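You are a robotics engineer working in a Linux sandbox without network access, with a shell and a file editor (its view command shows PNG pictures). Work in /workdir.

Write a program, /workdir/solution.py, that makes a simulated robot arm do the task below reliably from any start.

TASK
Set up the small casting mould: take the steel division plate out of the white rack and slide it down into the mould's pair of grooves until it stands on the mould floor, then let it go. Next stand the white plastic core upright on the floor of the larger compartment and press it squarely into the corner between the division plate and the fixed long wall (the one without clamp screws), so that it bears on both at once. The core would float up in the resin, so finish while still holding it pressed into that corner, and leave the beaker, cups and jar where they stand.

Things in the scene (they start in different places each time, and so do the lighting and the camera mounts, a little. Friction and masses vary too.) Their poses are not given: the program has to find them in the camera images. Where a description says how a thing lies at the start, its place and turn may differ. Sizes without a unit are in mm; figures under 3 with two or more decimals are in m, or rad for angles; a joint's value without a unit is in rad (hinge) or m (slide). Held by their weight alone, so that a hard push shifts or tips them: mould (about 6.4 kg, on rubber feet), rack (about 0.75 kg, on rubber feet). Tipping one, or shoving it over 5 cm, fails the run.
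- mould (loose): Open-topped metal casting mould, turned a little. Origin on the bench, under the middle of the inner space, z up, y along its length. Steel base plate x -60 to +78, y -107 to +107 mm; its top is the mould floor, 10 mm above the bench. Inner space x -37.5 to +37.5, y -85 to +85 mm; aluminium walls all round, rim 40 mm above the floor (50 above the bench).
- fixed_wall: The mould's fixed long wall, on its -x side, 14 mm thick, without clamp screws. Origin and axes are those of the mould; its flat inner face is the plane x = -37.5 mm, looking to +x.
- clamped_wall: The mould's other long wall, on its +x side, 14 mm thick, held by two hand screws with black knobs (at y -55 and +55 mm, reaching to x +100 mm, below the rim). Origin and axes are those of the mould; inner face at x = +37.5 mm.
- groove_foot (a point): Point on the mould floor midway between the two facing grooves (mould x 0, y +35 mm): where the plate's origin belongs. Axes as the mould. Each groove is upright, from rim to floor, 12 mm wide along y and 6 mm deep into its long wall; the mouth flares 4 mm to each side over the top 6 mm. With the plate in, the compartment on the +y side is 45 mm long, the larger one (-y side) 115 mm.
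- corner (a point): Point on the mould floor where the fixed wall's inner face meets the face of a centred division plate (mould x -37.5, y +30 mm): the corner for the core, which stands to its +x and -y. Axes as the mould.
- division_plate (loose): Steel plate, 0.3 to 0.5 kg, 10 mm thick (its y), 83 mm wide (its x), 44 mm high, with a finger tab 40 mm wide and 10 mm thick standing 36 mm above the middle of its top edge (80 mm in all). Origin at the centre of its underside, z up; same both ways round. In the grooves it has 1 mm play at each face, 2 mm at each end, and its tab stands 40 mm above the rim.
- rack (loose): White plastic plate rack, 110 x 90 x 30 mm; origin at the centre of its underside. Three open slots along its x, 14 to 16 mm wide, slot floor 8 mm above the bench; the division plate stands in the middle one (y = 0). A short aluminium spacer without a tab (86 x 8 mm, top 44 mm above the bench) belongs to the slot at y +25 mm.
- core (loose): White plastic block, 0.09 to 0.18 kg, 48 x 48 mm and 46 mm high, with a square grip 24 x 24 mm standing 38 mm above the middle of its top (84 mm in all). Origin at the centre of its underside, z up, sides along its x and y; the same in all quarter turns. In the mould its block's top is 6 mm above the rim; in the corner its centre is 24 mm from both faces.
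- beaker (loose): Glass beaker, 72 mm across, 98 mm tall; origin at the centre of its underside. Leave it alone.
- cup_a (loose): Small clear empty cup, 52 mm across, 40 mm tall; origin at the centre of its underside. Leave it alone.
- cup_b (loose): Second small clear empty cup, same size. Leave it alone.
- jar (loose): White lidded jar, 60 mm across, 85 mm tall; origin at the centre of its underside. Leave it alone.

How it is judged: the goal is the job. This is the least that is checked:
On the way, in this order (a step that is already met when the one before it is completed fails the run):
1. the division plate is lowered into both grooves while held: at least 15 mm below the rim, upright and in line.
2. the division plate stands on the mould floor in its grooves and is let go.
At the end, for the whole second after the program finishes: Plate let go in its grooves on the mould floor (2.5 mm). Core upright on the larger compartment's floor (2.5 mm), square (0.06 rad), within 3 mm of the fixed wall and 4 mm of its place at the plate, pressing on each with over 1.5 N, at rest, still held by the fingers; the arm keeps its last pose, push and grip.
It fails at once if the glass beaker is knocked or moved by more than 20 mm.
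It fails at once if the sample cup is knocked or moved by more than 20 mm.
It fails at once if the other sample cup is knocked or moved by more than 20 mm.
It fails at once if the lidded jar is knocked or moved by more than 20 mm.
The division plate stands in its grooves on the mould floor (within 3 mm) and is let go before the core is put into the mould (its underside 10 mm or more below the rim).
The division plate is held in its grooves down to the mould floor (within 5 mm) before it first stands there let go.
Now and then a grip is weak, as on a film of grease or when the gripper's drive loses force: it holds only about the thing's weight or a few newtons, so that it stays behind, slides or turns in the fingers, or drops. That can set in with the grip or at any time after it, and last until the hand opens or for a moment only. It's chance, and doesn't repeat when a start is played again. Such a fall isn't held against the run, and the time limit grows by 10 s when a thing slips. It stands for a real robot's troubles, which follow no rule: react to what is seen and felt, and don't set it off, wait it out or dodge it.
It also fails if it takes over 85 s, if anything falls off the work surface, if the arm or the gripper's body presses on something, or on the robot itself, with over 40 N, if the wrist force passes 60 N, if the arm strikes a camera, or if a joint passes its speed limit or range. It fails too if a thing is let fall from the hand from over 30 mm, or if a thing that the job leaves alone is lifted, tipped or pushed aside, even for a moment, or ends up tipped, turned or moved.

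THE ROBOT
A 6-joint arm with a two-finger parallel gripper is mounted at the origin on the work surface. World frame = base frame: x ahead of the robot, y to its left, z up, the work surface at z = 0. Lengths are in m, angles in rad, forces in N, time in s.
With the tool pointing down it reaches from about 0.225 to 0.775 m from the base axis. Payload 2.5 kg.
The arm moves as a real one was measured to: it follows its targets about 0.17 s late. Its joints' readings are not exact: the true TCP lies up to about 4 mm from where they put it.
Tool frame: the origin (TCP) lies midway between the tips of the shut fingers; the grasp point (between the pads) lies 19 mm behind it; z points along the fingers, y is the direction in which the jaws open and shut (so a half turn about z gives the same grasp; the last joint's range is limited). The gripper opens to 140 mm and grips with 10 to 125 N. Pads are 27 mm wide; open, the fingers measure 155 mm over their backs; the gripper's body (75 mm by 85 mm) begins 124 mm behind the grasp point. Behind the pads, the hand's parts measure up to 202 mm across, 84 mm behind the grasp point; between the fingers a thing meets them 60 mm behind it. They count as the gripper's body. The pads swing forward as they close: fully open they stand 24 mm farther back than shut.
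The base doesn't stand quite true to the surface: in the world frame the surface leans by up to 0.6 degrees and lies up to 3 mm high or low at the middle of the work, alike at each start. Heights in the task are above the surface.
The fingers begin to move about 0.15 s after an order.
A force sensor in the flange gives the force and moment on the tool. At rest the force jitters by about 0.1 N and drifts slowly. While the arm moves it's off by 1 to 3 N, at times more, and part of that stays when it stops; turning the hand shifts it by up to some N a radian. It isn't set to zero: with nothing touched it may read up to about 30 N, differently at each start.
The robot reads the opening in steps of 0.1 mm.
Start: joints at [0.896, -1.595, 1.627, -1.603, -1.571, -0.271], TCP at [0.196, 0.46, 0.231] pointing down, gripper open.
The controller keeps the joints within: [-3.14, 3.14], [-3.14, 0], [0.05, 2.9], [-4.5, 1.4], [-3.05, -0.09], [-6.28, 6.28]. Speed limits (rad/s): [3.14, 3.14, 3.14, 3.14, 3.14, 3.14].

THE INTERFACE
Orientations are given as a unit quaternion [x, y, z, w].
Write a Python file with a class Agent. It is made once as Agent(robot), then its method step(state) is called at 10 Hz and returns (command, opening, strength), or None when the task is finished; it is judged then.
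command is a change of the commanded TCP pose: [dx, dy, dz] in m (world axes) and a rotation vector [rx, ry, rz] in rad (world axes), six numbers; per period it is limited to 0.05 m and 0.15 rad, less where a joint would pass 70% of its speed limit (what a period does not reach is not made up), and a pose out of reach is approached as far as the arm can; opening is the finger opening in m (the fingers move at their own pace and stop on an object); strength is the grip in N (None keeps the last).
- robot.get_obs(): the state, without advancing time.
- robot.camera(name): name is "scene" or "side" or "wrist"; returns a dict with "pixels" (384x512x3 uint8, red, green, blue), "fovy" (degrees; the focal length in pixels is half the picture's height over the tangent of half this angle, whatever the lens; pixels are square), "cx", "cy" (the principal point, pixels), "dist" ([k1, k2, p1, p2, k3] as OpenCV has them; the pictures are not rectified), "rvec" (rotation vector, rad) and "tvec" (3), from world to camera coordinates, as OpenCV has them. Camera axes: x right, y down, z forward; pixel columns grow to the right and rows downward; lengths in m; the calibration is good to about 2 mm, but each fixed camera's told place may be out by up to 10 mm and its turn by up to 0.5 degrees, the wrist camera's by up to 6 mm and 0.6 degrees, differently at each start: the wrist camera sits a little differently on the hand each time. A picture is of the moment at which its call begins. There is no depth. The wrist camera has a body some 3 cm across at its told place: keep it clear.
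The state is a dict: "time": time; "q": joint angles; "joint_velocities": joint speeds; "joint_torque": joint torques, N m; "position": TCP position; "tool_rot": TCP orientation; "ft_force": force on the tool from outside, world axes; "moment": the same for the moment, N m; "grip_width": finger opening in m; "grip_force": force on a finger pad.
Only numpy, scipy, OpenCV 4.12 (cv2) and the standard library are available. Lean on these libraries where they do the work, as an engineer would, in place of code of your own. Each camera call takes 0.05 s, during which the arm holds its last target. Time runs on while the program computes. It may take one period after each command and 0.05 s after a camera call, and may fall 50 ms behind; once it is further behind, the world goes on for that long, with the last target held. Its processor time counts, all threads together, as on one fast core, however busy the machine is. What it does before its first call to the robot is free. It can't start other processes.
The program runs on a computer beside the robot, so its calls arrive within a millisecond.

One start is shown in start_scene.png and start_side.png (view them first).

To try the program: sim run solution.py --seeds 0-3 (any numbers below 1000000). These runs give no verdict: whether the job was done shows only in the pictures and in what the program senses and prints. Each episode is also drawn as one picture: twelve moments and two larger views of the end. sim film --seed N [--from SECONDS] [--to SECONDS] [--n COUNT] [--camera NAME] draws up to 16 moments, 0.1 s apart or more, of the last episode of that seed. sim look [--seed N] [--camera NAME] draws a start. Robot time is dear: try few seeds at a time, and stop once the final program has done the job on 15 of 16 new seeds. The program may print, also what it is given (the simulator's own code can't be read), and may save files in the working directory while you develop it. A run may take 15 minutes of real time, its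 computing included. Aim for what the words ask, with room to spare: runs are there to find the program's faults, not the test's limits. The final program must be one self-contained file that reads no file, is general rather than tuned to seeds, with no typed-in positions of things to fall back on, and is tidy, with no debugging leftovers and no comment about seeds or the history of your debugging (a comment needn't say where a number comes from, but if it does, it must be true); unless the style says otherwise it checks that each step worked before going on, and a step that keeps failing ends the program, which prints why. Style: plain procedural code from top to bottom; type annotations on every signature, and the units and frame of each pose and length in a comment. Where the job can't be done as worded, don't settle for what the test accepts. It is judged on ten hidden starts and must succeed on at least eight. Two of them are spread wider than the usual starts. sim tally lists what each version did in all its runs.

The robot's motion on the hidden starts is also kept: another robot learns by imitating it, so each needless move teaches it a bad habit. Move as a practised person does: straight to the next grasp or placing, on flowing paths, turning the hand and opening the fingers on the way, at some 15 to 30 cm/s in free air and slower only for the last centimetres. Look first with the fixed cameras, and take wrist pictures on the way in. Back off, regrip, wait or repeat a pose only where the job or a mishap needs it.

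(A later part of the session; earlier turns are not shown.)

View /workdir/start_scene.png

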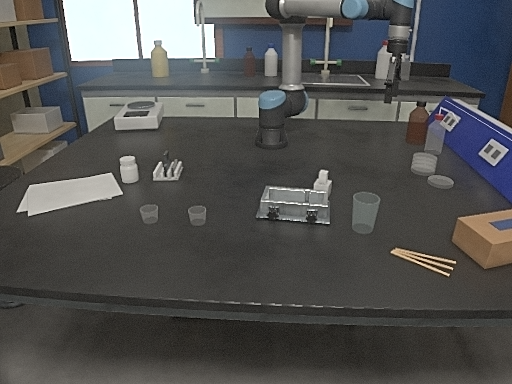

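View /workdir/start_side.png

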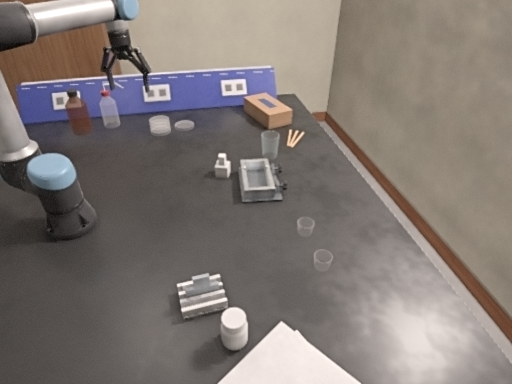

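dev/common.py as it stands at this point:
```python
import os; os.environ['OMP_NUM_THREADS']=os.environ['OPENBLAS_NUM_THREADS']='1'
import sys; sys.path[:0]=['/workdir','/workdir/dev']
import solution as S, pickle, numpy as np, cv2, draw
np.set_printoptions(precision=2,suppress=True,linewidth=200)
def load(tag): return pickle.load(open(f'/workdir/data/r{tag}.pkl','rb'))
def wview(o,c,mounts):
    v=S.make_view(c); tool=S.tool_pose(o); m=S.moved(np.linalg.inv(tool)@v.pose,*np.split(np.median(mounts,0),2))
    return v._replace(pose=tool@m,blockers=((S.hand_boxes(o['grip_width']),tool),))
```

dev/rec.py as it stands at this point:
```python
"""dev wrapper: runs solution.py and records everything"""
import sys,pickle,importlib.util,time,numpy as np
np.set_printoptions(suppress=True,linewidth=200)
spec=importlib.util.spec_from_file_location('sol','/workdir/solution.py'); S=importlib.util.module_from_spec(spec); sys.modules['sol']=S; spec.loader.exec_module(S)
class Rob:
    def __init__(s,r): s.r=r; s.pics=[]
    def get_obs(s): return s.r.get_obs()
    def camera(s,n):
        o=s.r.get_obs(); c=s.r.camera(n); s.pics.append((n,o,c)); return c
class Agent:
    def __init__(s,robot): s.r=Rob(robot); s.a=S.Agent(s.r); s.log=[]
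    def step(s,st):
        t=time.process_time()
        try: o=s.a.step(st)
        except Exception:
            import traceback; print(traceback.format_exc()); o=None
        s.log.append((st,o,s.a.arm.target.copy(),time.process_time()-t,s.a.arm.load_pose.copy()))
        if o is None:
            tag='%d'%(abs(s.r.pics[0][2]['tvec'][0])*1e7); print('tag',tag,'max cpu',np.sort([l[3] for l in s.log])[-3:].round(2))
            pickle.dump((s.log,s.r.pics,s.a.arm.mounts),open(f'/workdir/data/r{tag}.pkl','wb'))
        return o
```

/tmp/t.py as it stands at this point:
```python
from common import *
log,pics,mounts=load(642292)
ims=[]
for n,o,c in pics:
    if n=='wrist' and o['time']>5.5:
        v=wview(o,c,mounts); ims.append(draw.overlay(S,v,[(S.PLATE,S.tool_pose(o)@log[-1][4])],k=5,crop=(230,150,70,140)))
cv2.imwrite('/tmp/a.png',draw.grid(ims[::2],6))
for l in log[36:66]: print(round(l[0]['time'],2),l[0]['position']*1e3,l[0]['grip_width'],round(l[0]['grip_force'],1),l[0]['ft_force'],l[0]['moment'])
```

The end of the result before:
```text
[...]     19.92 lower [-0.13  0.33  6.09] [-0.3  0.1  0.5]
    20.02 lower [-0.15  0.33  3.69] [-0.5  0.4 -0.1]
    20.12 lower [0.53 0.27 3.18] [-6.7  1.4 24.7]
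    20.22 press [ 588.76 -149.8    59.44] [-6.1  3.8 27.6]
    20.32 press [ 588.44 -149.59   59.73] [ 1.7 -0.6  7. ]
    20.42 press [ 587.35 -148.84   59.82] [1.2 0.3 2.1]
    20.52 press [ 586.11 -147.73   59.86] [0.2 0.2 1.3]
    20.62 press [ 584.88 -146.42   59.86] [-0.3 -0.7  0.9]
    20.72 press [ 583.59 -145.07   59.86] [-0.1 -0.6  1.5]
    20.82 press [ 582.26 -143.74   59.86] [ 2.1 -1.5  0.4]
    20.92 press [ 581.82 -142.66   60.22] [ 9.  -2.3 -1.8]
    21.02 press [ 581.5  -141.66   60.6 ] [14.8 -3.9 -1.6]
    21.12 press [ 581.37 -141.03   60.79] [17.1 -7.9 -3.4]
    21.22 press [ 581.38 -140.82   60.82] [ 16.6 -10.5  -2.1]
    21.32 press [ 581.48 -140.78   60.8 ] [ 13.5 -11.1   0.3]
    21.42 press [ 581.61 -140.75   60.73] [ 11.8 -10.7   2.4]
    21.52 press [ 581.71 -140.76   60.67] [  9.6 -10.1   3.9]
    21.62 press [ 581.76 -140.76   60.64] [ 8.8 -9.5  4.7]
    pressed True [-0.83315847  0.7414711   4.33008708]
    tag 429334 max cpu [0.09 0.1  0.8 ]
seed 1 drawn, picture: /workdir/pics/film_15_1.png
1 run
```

```bash
cd /workdir; cat > dev/inhand.py <<'E'
from common import *
log,pics,mounts=load(sys.argv[1])
T=np.array([l[0]['time'] for l in log])
a=[];b=[]
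for n,o,c in pics:
    if n=='wrist' and o['grip_force']>1:
        lp=log[min(np.searchsorted(T,o['time']-.01),len(log)-1)][4]
        v=wview(o,c,mounts)
        if o['grip_width']<.015: im=draw.overlay(S,v,[(S.PLATE,S.tool_pose(o)@lp)],k=3,crop=(230,150,70,140)); a.append(im)
        else: im=draw.overlay(S,v,[(S.CORE,S.tool_pose(o)@lp)],k=2.1,crop=(205,150,100,100)); b.append(im)
        cv2.putText(im,'%.1f'%o['time'],(2,14),0,.5,(0,255,255),1)
cv2.imwrite('/tmp/a.png',np.vstack([draw.grid(x,9) for x in (a,b) if x]))
if len(sys.argv)>2:
  for l in log:
    if float(sys.argv[2])<l[0]['time']<float(sys.argv[3]): print(round(l[0]['time'],2),l[0]['position']*1e3,l[0]['grip_width'],round(l[0]['grip_force'],1),l[0]['ft_force'],l[0]['moment'])
E
python3 dev/inhand.py 429334 6 8.2
```

View /tmp/a.png

View /workdir/pics/film_15_1.png

```text
6.07 [ 501.34 -429.99   51.59] 0.03399 0.0 [-3.78 -5.4  -2.06] [-0.02  0.03 -0.1 ]
6.17 [ 501.35 -430.01   51.32] 0.02409 0.0 [-4.09 -5.74 -2.16] [-0.01  0.04 -0.12]
6.27 [ 501.46 -430.2    51.49] 0.00814 60.4 [-4.38 -5.39  0.11] [-0.1   0.08 -0.12]
6.42 [ 501.3  -429.97   51.7 ] 0.00814 59.6 [-3.95 -5.11 -6.83] [-0.    0.02 -0.11]
6.52 [ 501.03 -429.6    54.88] 0.00814 59.6 [-3.55 -5.84 -7.78] [-0.01  0.06 -0.11]
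6.67 [ 501.15 -429.74   66.5 ] 0.00814 59.6 [-3.97 -5.62 -7.2 ] [-0.02  0.05 -0.1 ]
6.77 [ 501.11 -429.53   79.23] 0.00814 59.6 [-3.6  -6.13 -7.79] [-0.05  0.06 -0.1 ]
6.92 [ 501.8  -427.49  104.88] 0.00814 59.6 [-4.7  -6.29 -8.68] [-0.26  0.11 -0.11]
7.02 [ 503.3  -418.97  123.94] 0.00814 59.6 [-3.8  -8.33 -6.83] [-0.4   0.13 -0.12]
7.17 [ 507.85 -395.45  146.95] 0.00814 59.6 [-4.3  -6.2  -6.61] [-0.2   0.09 -0.11]
7.27 [ 511.6  -374.01  154.  ] 0.00814 59.6 [-3.62 -8.21 -6.03] [-0.2   0.07 -0.12]
7.42 [ 517.7  -339.41  157.91] 0.00781 65.8 [-4.32 -7.32 -6.84] [-0.2   0.11 -0.12]
7.52 [ 521.85 -315.87  158.4 ] 0.00781 65.8 [-4.1  -6.94 -5.67] [-0.16  0.07 -0.12]
7.67 [ 528.05 -280.47  158.67] 0.00781 65.9 [-3.54 -8.52 -6.52] [-0.21  0.08 -0.1 ]
7.77 [ 532.25 -256.84  158.61] 0.00781 65.9 [-3.33 -7.73 -5.41] [-0.15  0.08 -0.12]
7.92 [ 538.45 -221.42  158.68] 0.00781 65.9 [-4.44 -8.05 -6.  ] [-0.19  0.09 -0.11]
8.02 [ 542.66 -197.78  158.61] 0.00781 65.9 [-3.44 -6.08 -5.55] [-0.15  0.08 -0.12]
8.17 [ 548.84 -162.39  158.65] 0.00781 65.9 [-2.47 -7.83 -6.76] [-0.22  0.09 -0.11]
```

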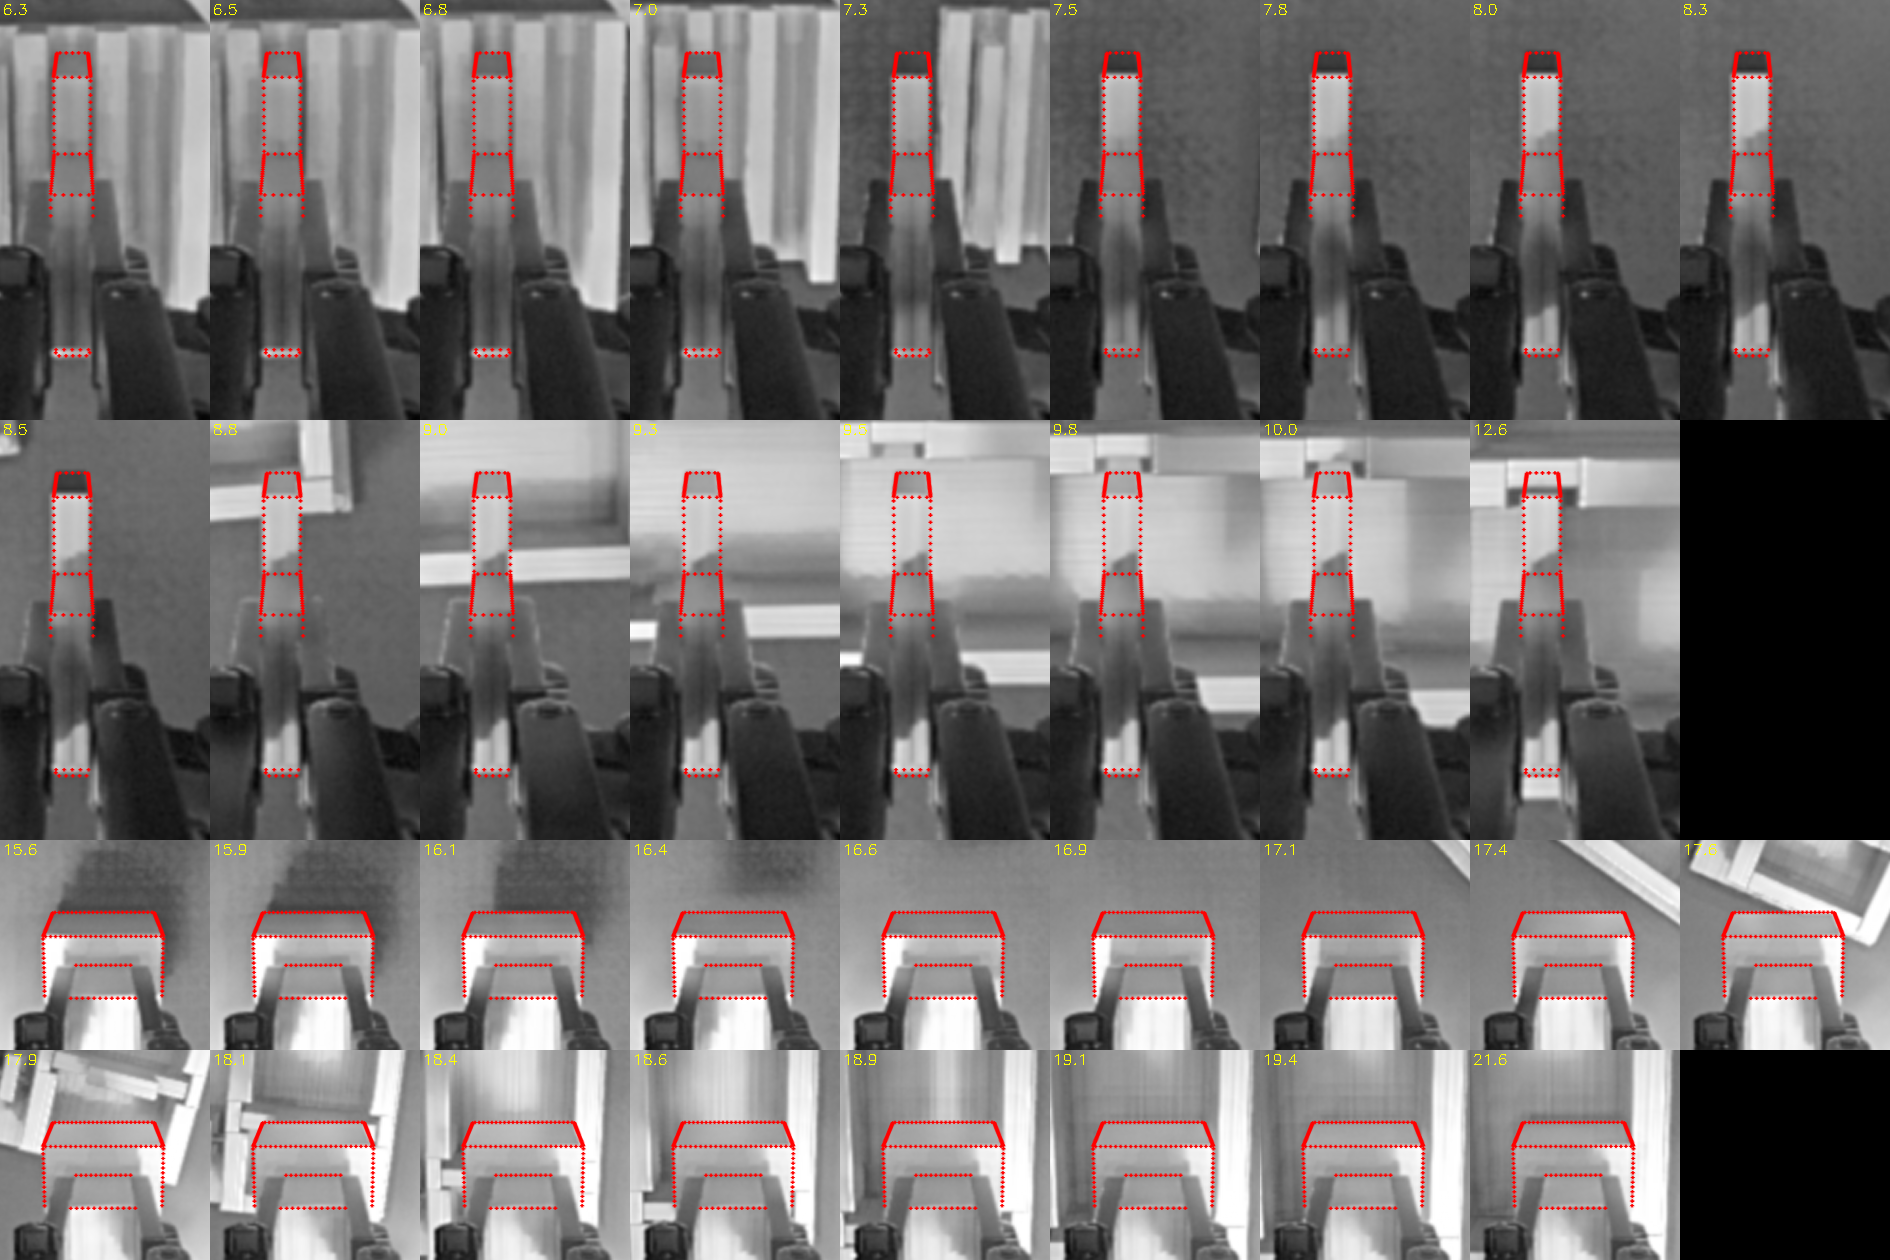

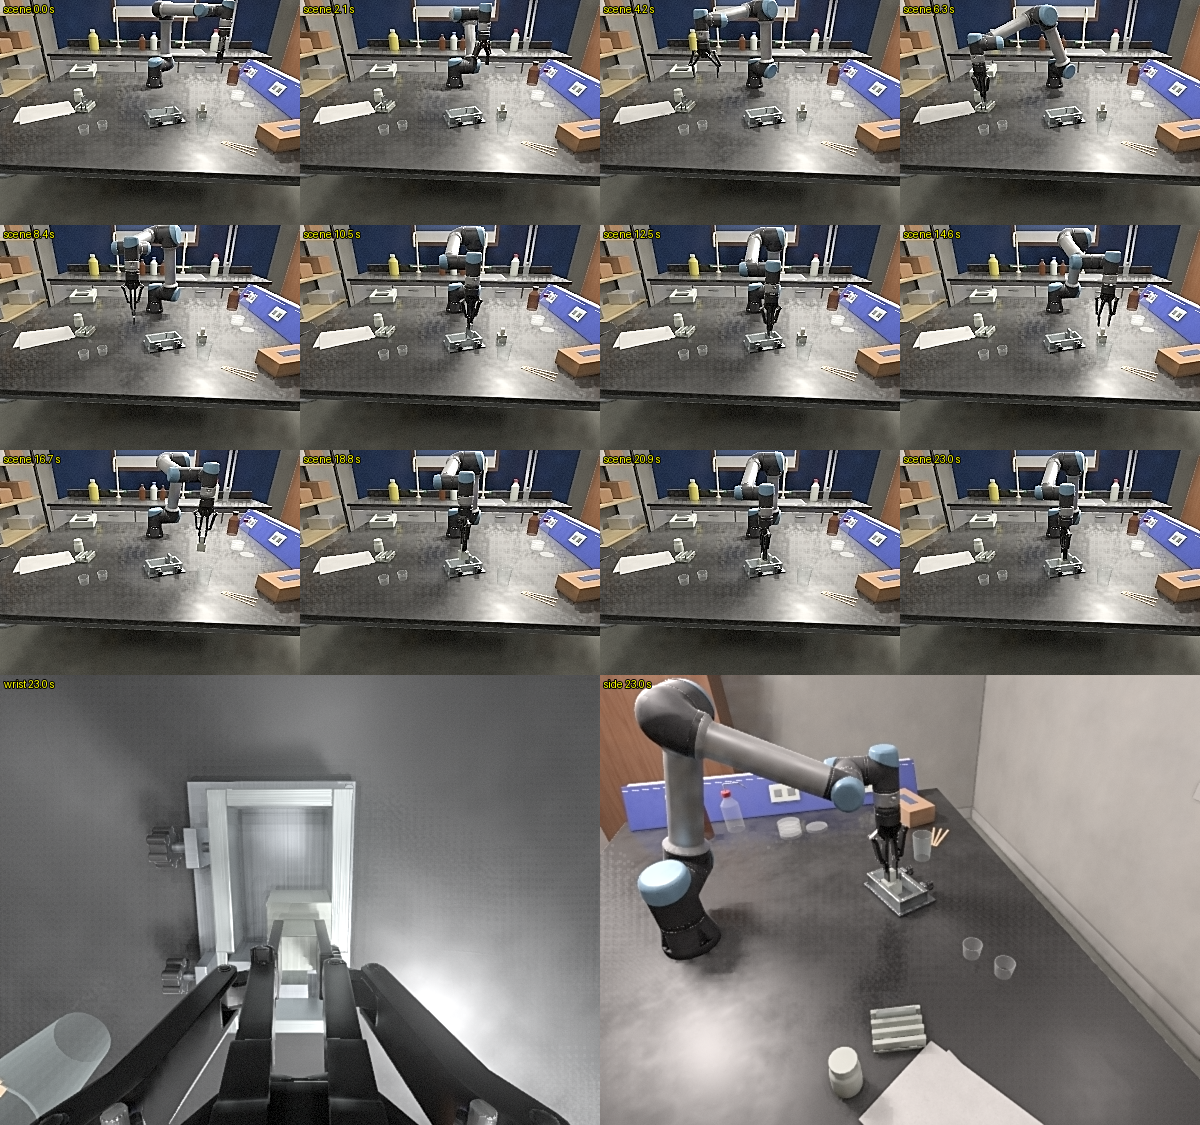

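```bash
cd /workdir; sim run dev/rec.py --seeds 2-7 > /tmp/o.txt; cp /tmp/o.txt data/o1.txt; python3 - <<'E'
import re
L=open('/tmp/o.txt').read().split('\n')
last=None
for i,l in enumerate(L):
    if 'left' in l:
        g=l.split('grip')[1]
        if g!=last: print(l)
        last=g
    elif 'lower' in l:
        if 'lower' not in L[i+1]: print(l)
    elif 'press ' in l:
        if 'press ' not in L[i+1]: print(l)
    elif 'sight' in l:
        a=l.split()
        if float(a[2])<.3 or float(a[3])<.55: print(l)
    else: print(l)
E
```

```text
seed 2: ran (21.73 s, 0.48 s of it while the program computed)
  peaks (forces smoothed over 0.04 s; joint_speed as a share of its limit): {'wrist_N': 35.35, 'joint_speed': 0.36}
  printed:
       plate in rack [ 3.3 -0.2  8. ]
       plate in rack [ 2.8 -0.6  8. ]
       plate in rack [2.5 1.2 8. ]
       plate in rack [2.6 0.4 8. ]
       plate in rack [2.9 0.1 8. ]
       plate in rack [ 2.6 -0.1  8. ]
       plate in rack [2.7 0.  8.1]
    mounts 13 [ 3.7 -2.   1.   0.9  0.  -1.8] [0.5 0.2 0.7 0.7 0.1 1.4]
    grasp True [-0.18191731 -0.05273029 47.37256022]
    5.38 left 0.377 grip 0.0079 61
    5.63 left 0.359 grip 0.0079 60
    10.33 lower [0.21 0.15 3.06] [-3.7  0.8 18.6]
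    grasp True [ 0.08895122  0.32746205 52.4571932 ]
    14.88 left 0.533 grip 0.0219 61
    15.13 left 0.515 grip 0.0235 14
    15.38 left 0.473 grip 0.0215 65
    18.88 lower [0.49 0.13 6.74] [-1.7  0.7 13. ]
    20.38 press [451.66 199.37  64.37] [  8.7 -10.7   3.4]
    pressed True [-0.18775236  0.55626211  7.12938638]
    tag 834763 max cpu [0.12 0.12 0.89]
seed 3: ran (23.11 s, 0.41 s of it while the program computed)
  peaks (forces smoothed over 0.04 s; joint_speed as a share of its limit): {'wrist_N': 44.72, 'joint_speed': 0.4}
  printed:
       plate in rack [1.8 0.3 8. ]
       plate in rack [2.1 0.6 8. ]
       plate in rack [2.2 0.3 8. ]
       plate in rack [1.7 0.2 7.9]
       plate in rack [1.4 0.4 7.9]
       plate in rack [1.3 0.3 7.9]
    mounts 16 [-0.8 -0.8  5.1 -0.8  0.1  1.4] [0.3 0.2 0.4 1.  0.1 1.5]
    grasp True [-0.14312348 -0.17726972 47.32991437]
    6.21 left 0.593 grip 0.0081 61
    6.46 left 0.575 grip 0.0081 60
    12.26 lower [ 0.5  -0.19  1.93] [-5.2 -0.9 27.4]
    grasp True [-0.0284749   0.27966844 52.38702806]
    16.41 left 0.508 grip 0.0218 61
    20.26 lower [0.89 0.01 2.82] [-10.2   1.9  37.5]
    21.76 press [457.43  18.79  62.74] [  9.  -10.7   4.2]
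    pressed True [-0.83418666 -0.53889701  3.91491699]
    tag 809212 max cpu [0.08 0.12 0.76]
seed 4: ran (22.61 s, 0.36 s of it while the program computed)
  peaks (forces smoothed over 0.04 s; joint_speed as a share of its limit): {'wrist_N': 21.36, 'joint_speed': 0.25}
  printed:
       sight mould 0.47 0.45 [527.2 -73.6  -2.7] -0.331
       plate in rack [5.3 0.7 8. ]
       plate in rack [5.5 0.7 8. ]
       plate in rack [5.7 0.7 8. ]
       plate in rack [5.1 0.9 7.8]
       plate in rack [4.8 0.6 7.9]
       plate in rack [4.7 0.4 7.9]
    mounts 15 [-1.1 -0.9 -2.5 -1.   0.1  1.7] [0.6 0.3 0.8 0.7 0.1 1.4]
    grasp True [-0.13978127 -0.11616533 47.26316684]
    6.01 left 0.438 grip 0.0081 60
    11.61 lower [ 0.35 -0.   -1.53] [-4.   1.6 20.6]
    grasp True [-0.26090285  0.14589429 52.47884924]
    15.01 left 0.500 grip 0.0220 60
    19.96 lower [0.1  0.06 0.08] [-2.2  2.4 10.2]
    21.26 press [512.55 113.    60.3 ] [  9.3 -10.9   3.9]
    pressed True [-0.31522667  0.40520512  0.96662956]
    tag 483290 max cpu [0.11 0.12 0.7 ]
seed 5: ran (21.49 s, 0.44 s of it while the program computed)
  peaks (forces smoothed over 0.04 s; joint_speed as a share of its limit): {'wrist_N': 23.58, 'joint_speed': 0.36}
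  printed:
       plate in rack [-7.7 -0.9  8. ]
       plate in rack [-8. -1.  8.]
       plate in rack [-8.1 -0.9  8. ]
       plate in rack [-8.2 -0.4  8. ]
       plate in rack [-8.8  0.1  8. ]
       plate in rack [-8.  -0.3  8. ]
       plate in rack [-7.8 -0.5  8. ]
       plate in rack [-7.5 -0.8  8. ]
       plate in rack [-7.4 -0.8  8. ]
    mounts 9 [-3.5 -2.6  0.7 -0.4  0.1  0.5] [0.8 0.3 0.9 0.8 0.1 1.6]
    grasp True [-0.21828689  0.12102876 47.34298694]
    4.84 left 0.370 grip 0.0080 61
    5.09 left 0.352 grip 0.0080 60
    9.99 lower [ 0.23 -0.08  2.02] [-2.8  0.4 17.8]
    grasp True [-0.24805788 -0.093769   52.30371096]
    13.29 left 0.391 grip 0.0221 59
    13.54 left 0.373 grip 0.0221 58
    18.34 lower [ 0.42 -0.   -0.35] [-4.   1.2 19. ]
    20.14 press [536.12  77.48  58.43] [ 10.1 -10.5   3. ]
    pressed True [-0.32434918  1.42230097  0.5590064 ]
    tag 834629 max cpu [0.09 0.11 0.8 ]
seed 6: ran (21.28 s, 0.38 s of it while the program computed)
  peaks (forces smoothed over 0.04 s; joint_speed as a share of its limit): {'wrist_N': 20.16, 'joint_speed': 0.25}
  printed:
       plate in rack [7.1 0.8 8. ]
       plate in rack [7.8 0.5 8. ]
       plate in rack [8.3 0.3 8. ]
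       plate in rack [8.  0.4 8. ]
       plate in rack [8.1 0.4 8. ]
       plate in rack [8.2 0.5 8. ]
       plate in rack [7.9 0.3 8. ]
       plate in rack [8.1 0.1 8. ]
    mounts 11 [ 0.5 -2.4  7.3 -0.1  0.1  1. ] [0.5 0.2 0.7 1.2 0.2 1.9]
    grasp True [-0.13795643  0.1209819  47.32510881]
    4.93 left 0.472 grip 0.0080 61
    5.18 left 0.454 grip 0.0095 16
    5.43 left 0.412 grip 0.0076 66
    10.28 lower [ 0.2  -0.08  3.76] [-4.2  0.1 19.4]
    grasp True [-0.24427227  0.17266542 52.38798304]
    14.83 left 0.408 grip 0.0220 61
    18.53 lower [ 0.47  0.14 -0.27] [-3.9  1.8 16.7]
    19.93 press [614.78 -44.85  60.08] [  9.3 -10.6   4.4]
    pressed True [-0.06350779  0.53976891  0.80267808]
    tag 540320 max cpu [0.09 0.12 0.75]
seed 7: ran (22.79 s, 0.39 s of it while the program computed)
  peaks (forces smoothed over 0.04 s; joint_speed as a share of its limit): {'wrist_N': 26.3, 'joint_speed': 0.4}
  printed:
       plate in rack [19.5  3.2  8. ]
       plate in rack [19.5  2.9  8. ]
       plate in rack [20.4  3.2  8. ]
       plate in rack [20.4  1.9  8. ]
       plate in rack [-0.8 -0.2  7.9]
       plate in rack [-0.9 -0.2  7.9]
    mounts 15 [ 0.9  0.9  4.4  0.5  0.3 -0.6] [0.4 0.3 0.6 0.6 0.2 1.1]
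    grasp True [-0.20651498 -0.23378138 47.32165572]
    5.79 left 0.641 grip 0.0080 61
    6.04 left 0.623 grip 0.0080 60
       sight mould 0.53 0.52 [537.9 129.2  -5.4] -0.214
       sight mould 0.53 0.52 [537.2 126.9  -5.7] -0.214
    11.99 lower [0.37 0.18 3.55] [-3.1 -0.9 21.2]
    grasp True [ 0.02771912  0.28663706 52.36017471]
    15.79 left 0.496 grip 0.0220 60
    19.74 lower [0.41 0.07 1.15] [-4.1  1.2 21.3]
    21.44 press [483.81 246.8   59.98] [10.7 -9.8  2.6]
    pressed True [-0.33773589  0.40662971  2.16207101]
    tag 669201 max cpu [0.1  0.11 0.78]
seed 2 drawn, picture: /workdir/pics/film_21_2.png
seed 3 drawn, picture: /workdir/pics/film_21_3.png
seed 4 drawn, picture: /workdir/pics/film_21_4.png
seed 5 drawn, picture: /workdir/pics/film_21_5.png
seed 6 drawn, picture: /workdir/pics/film_21_6.png
seed 7 drawn, picture: /workdir/pics/film_21_7.png
6 run
```

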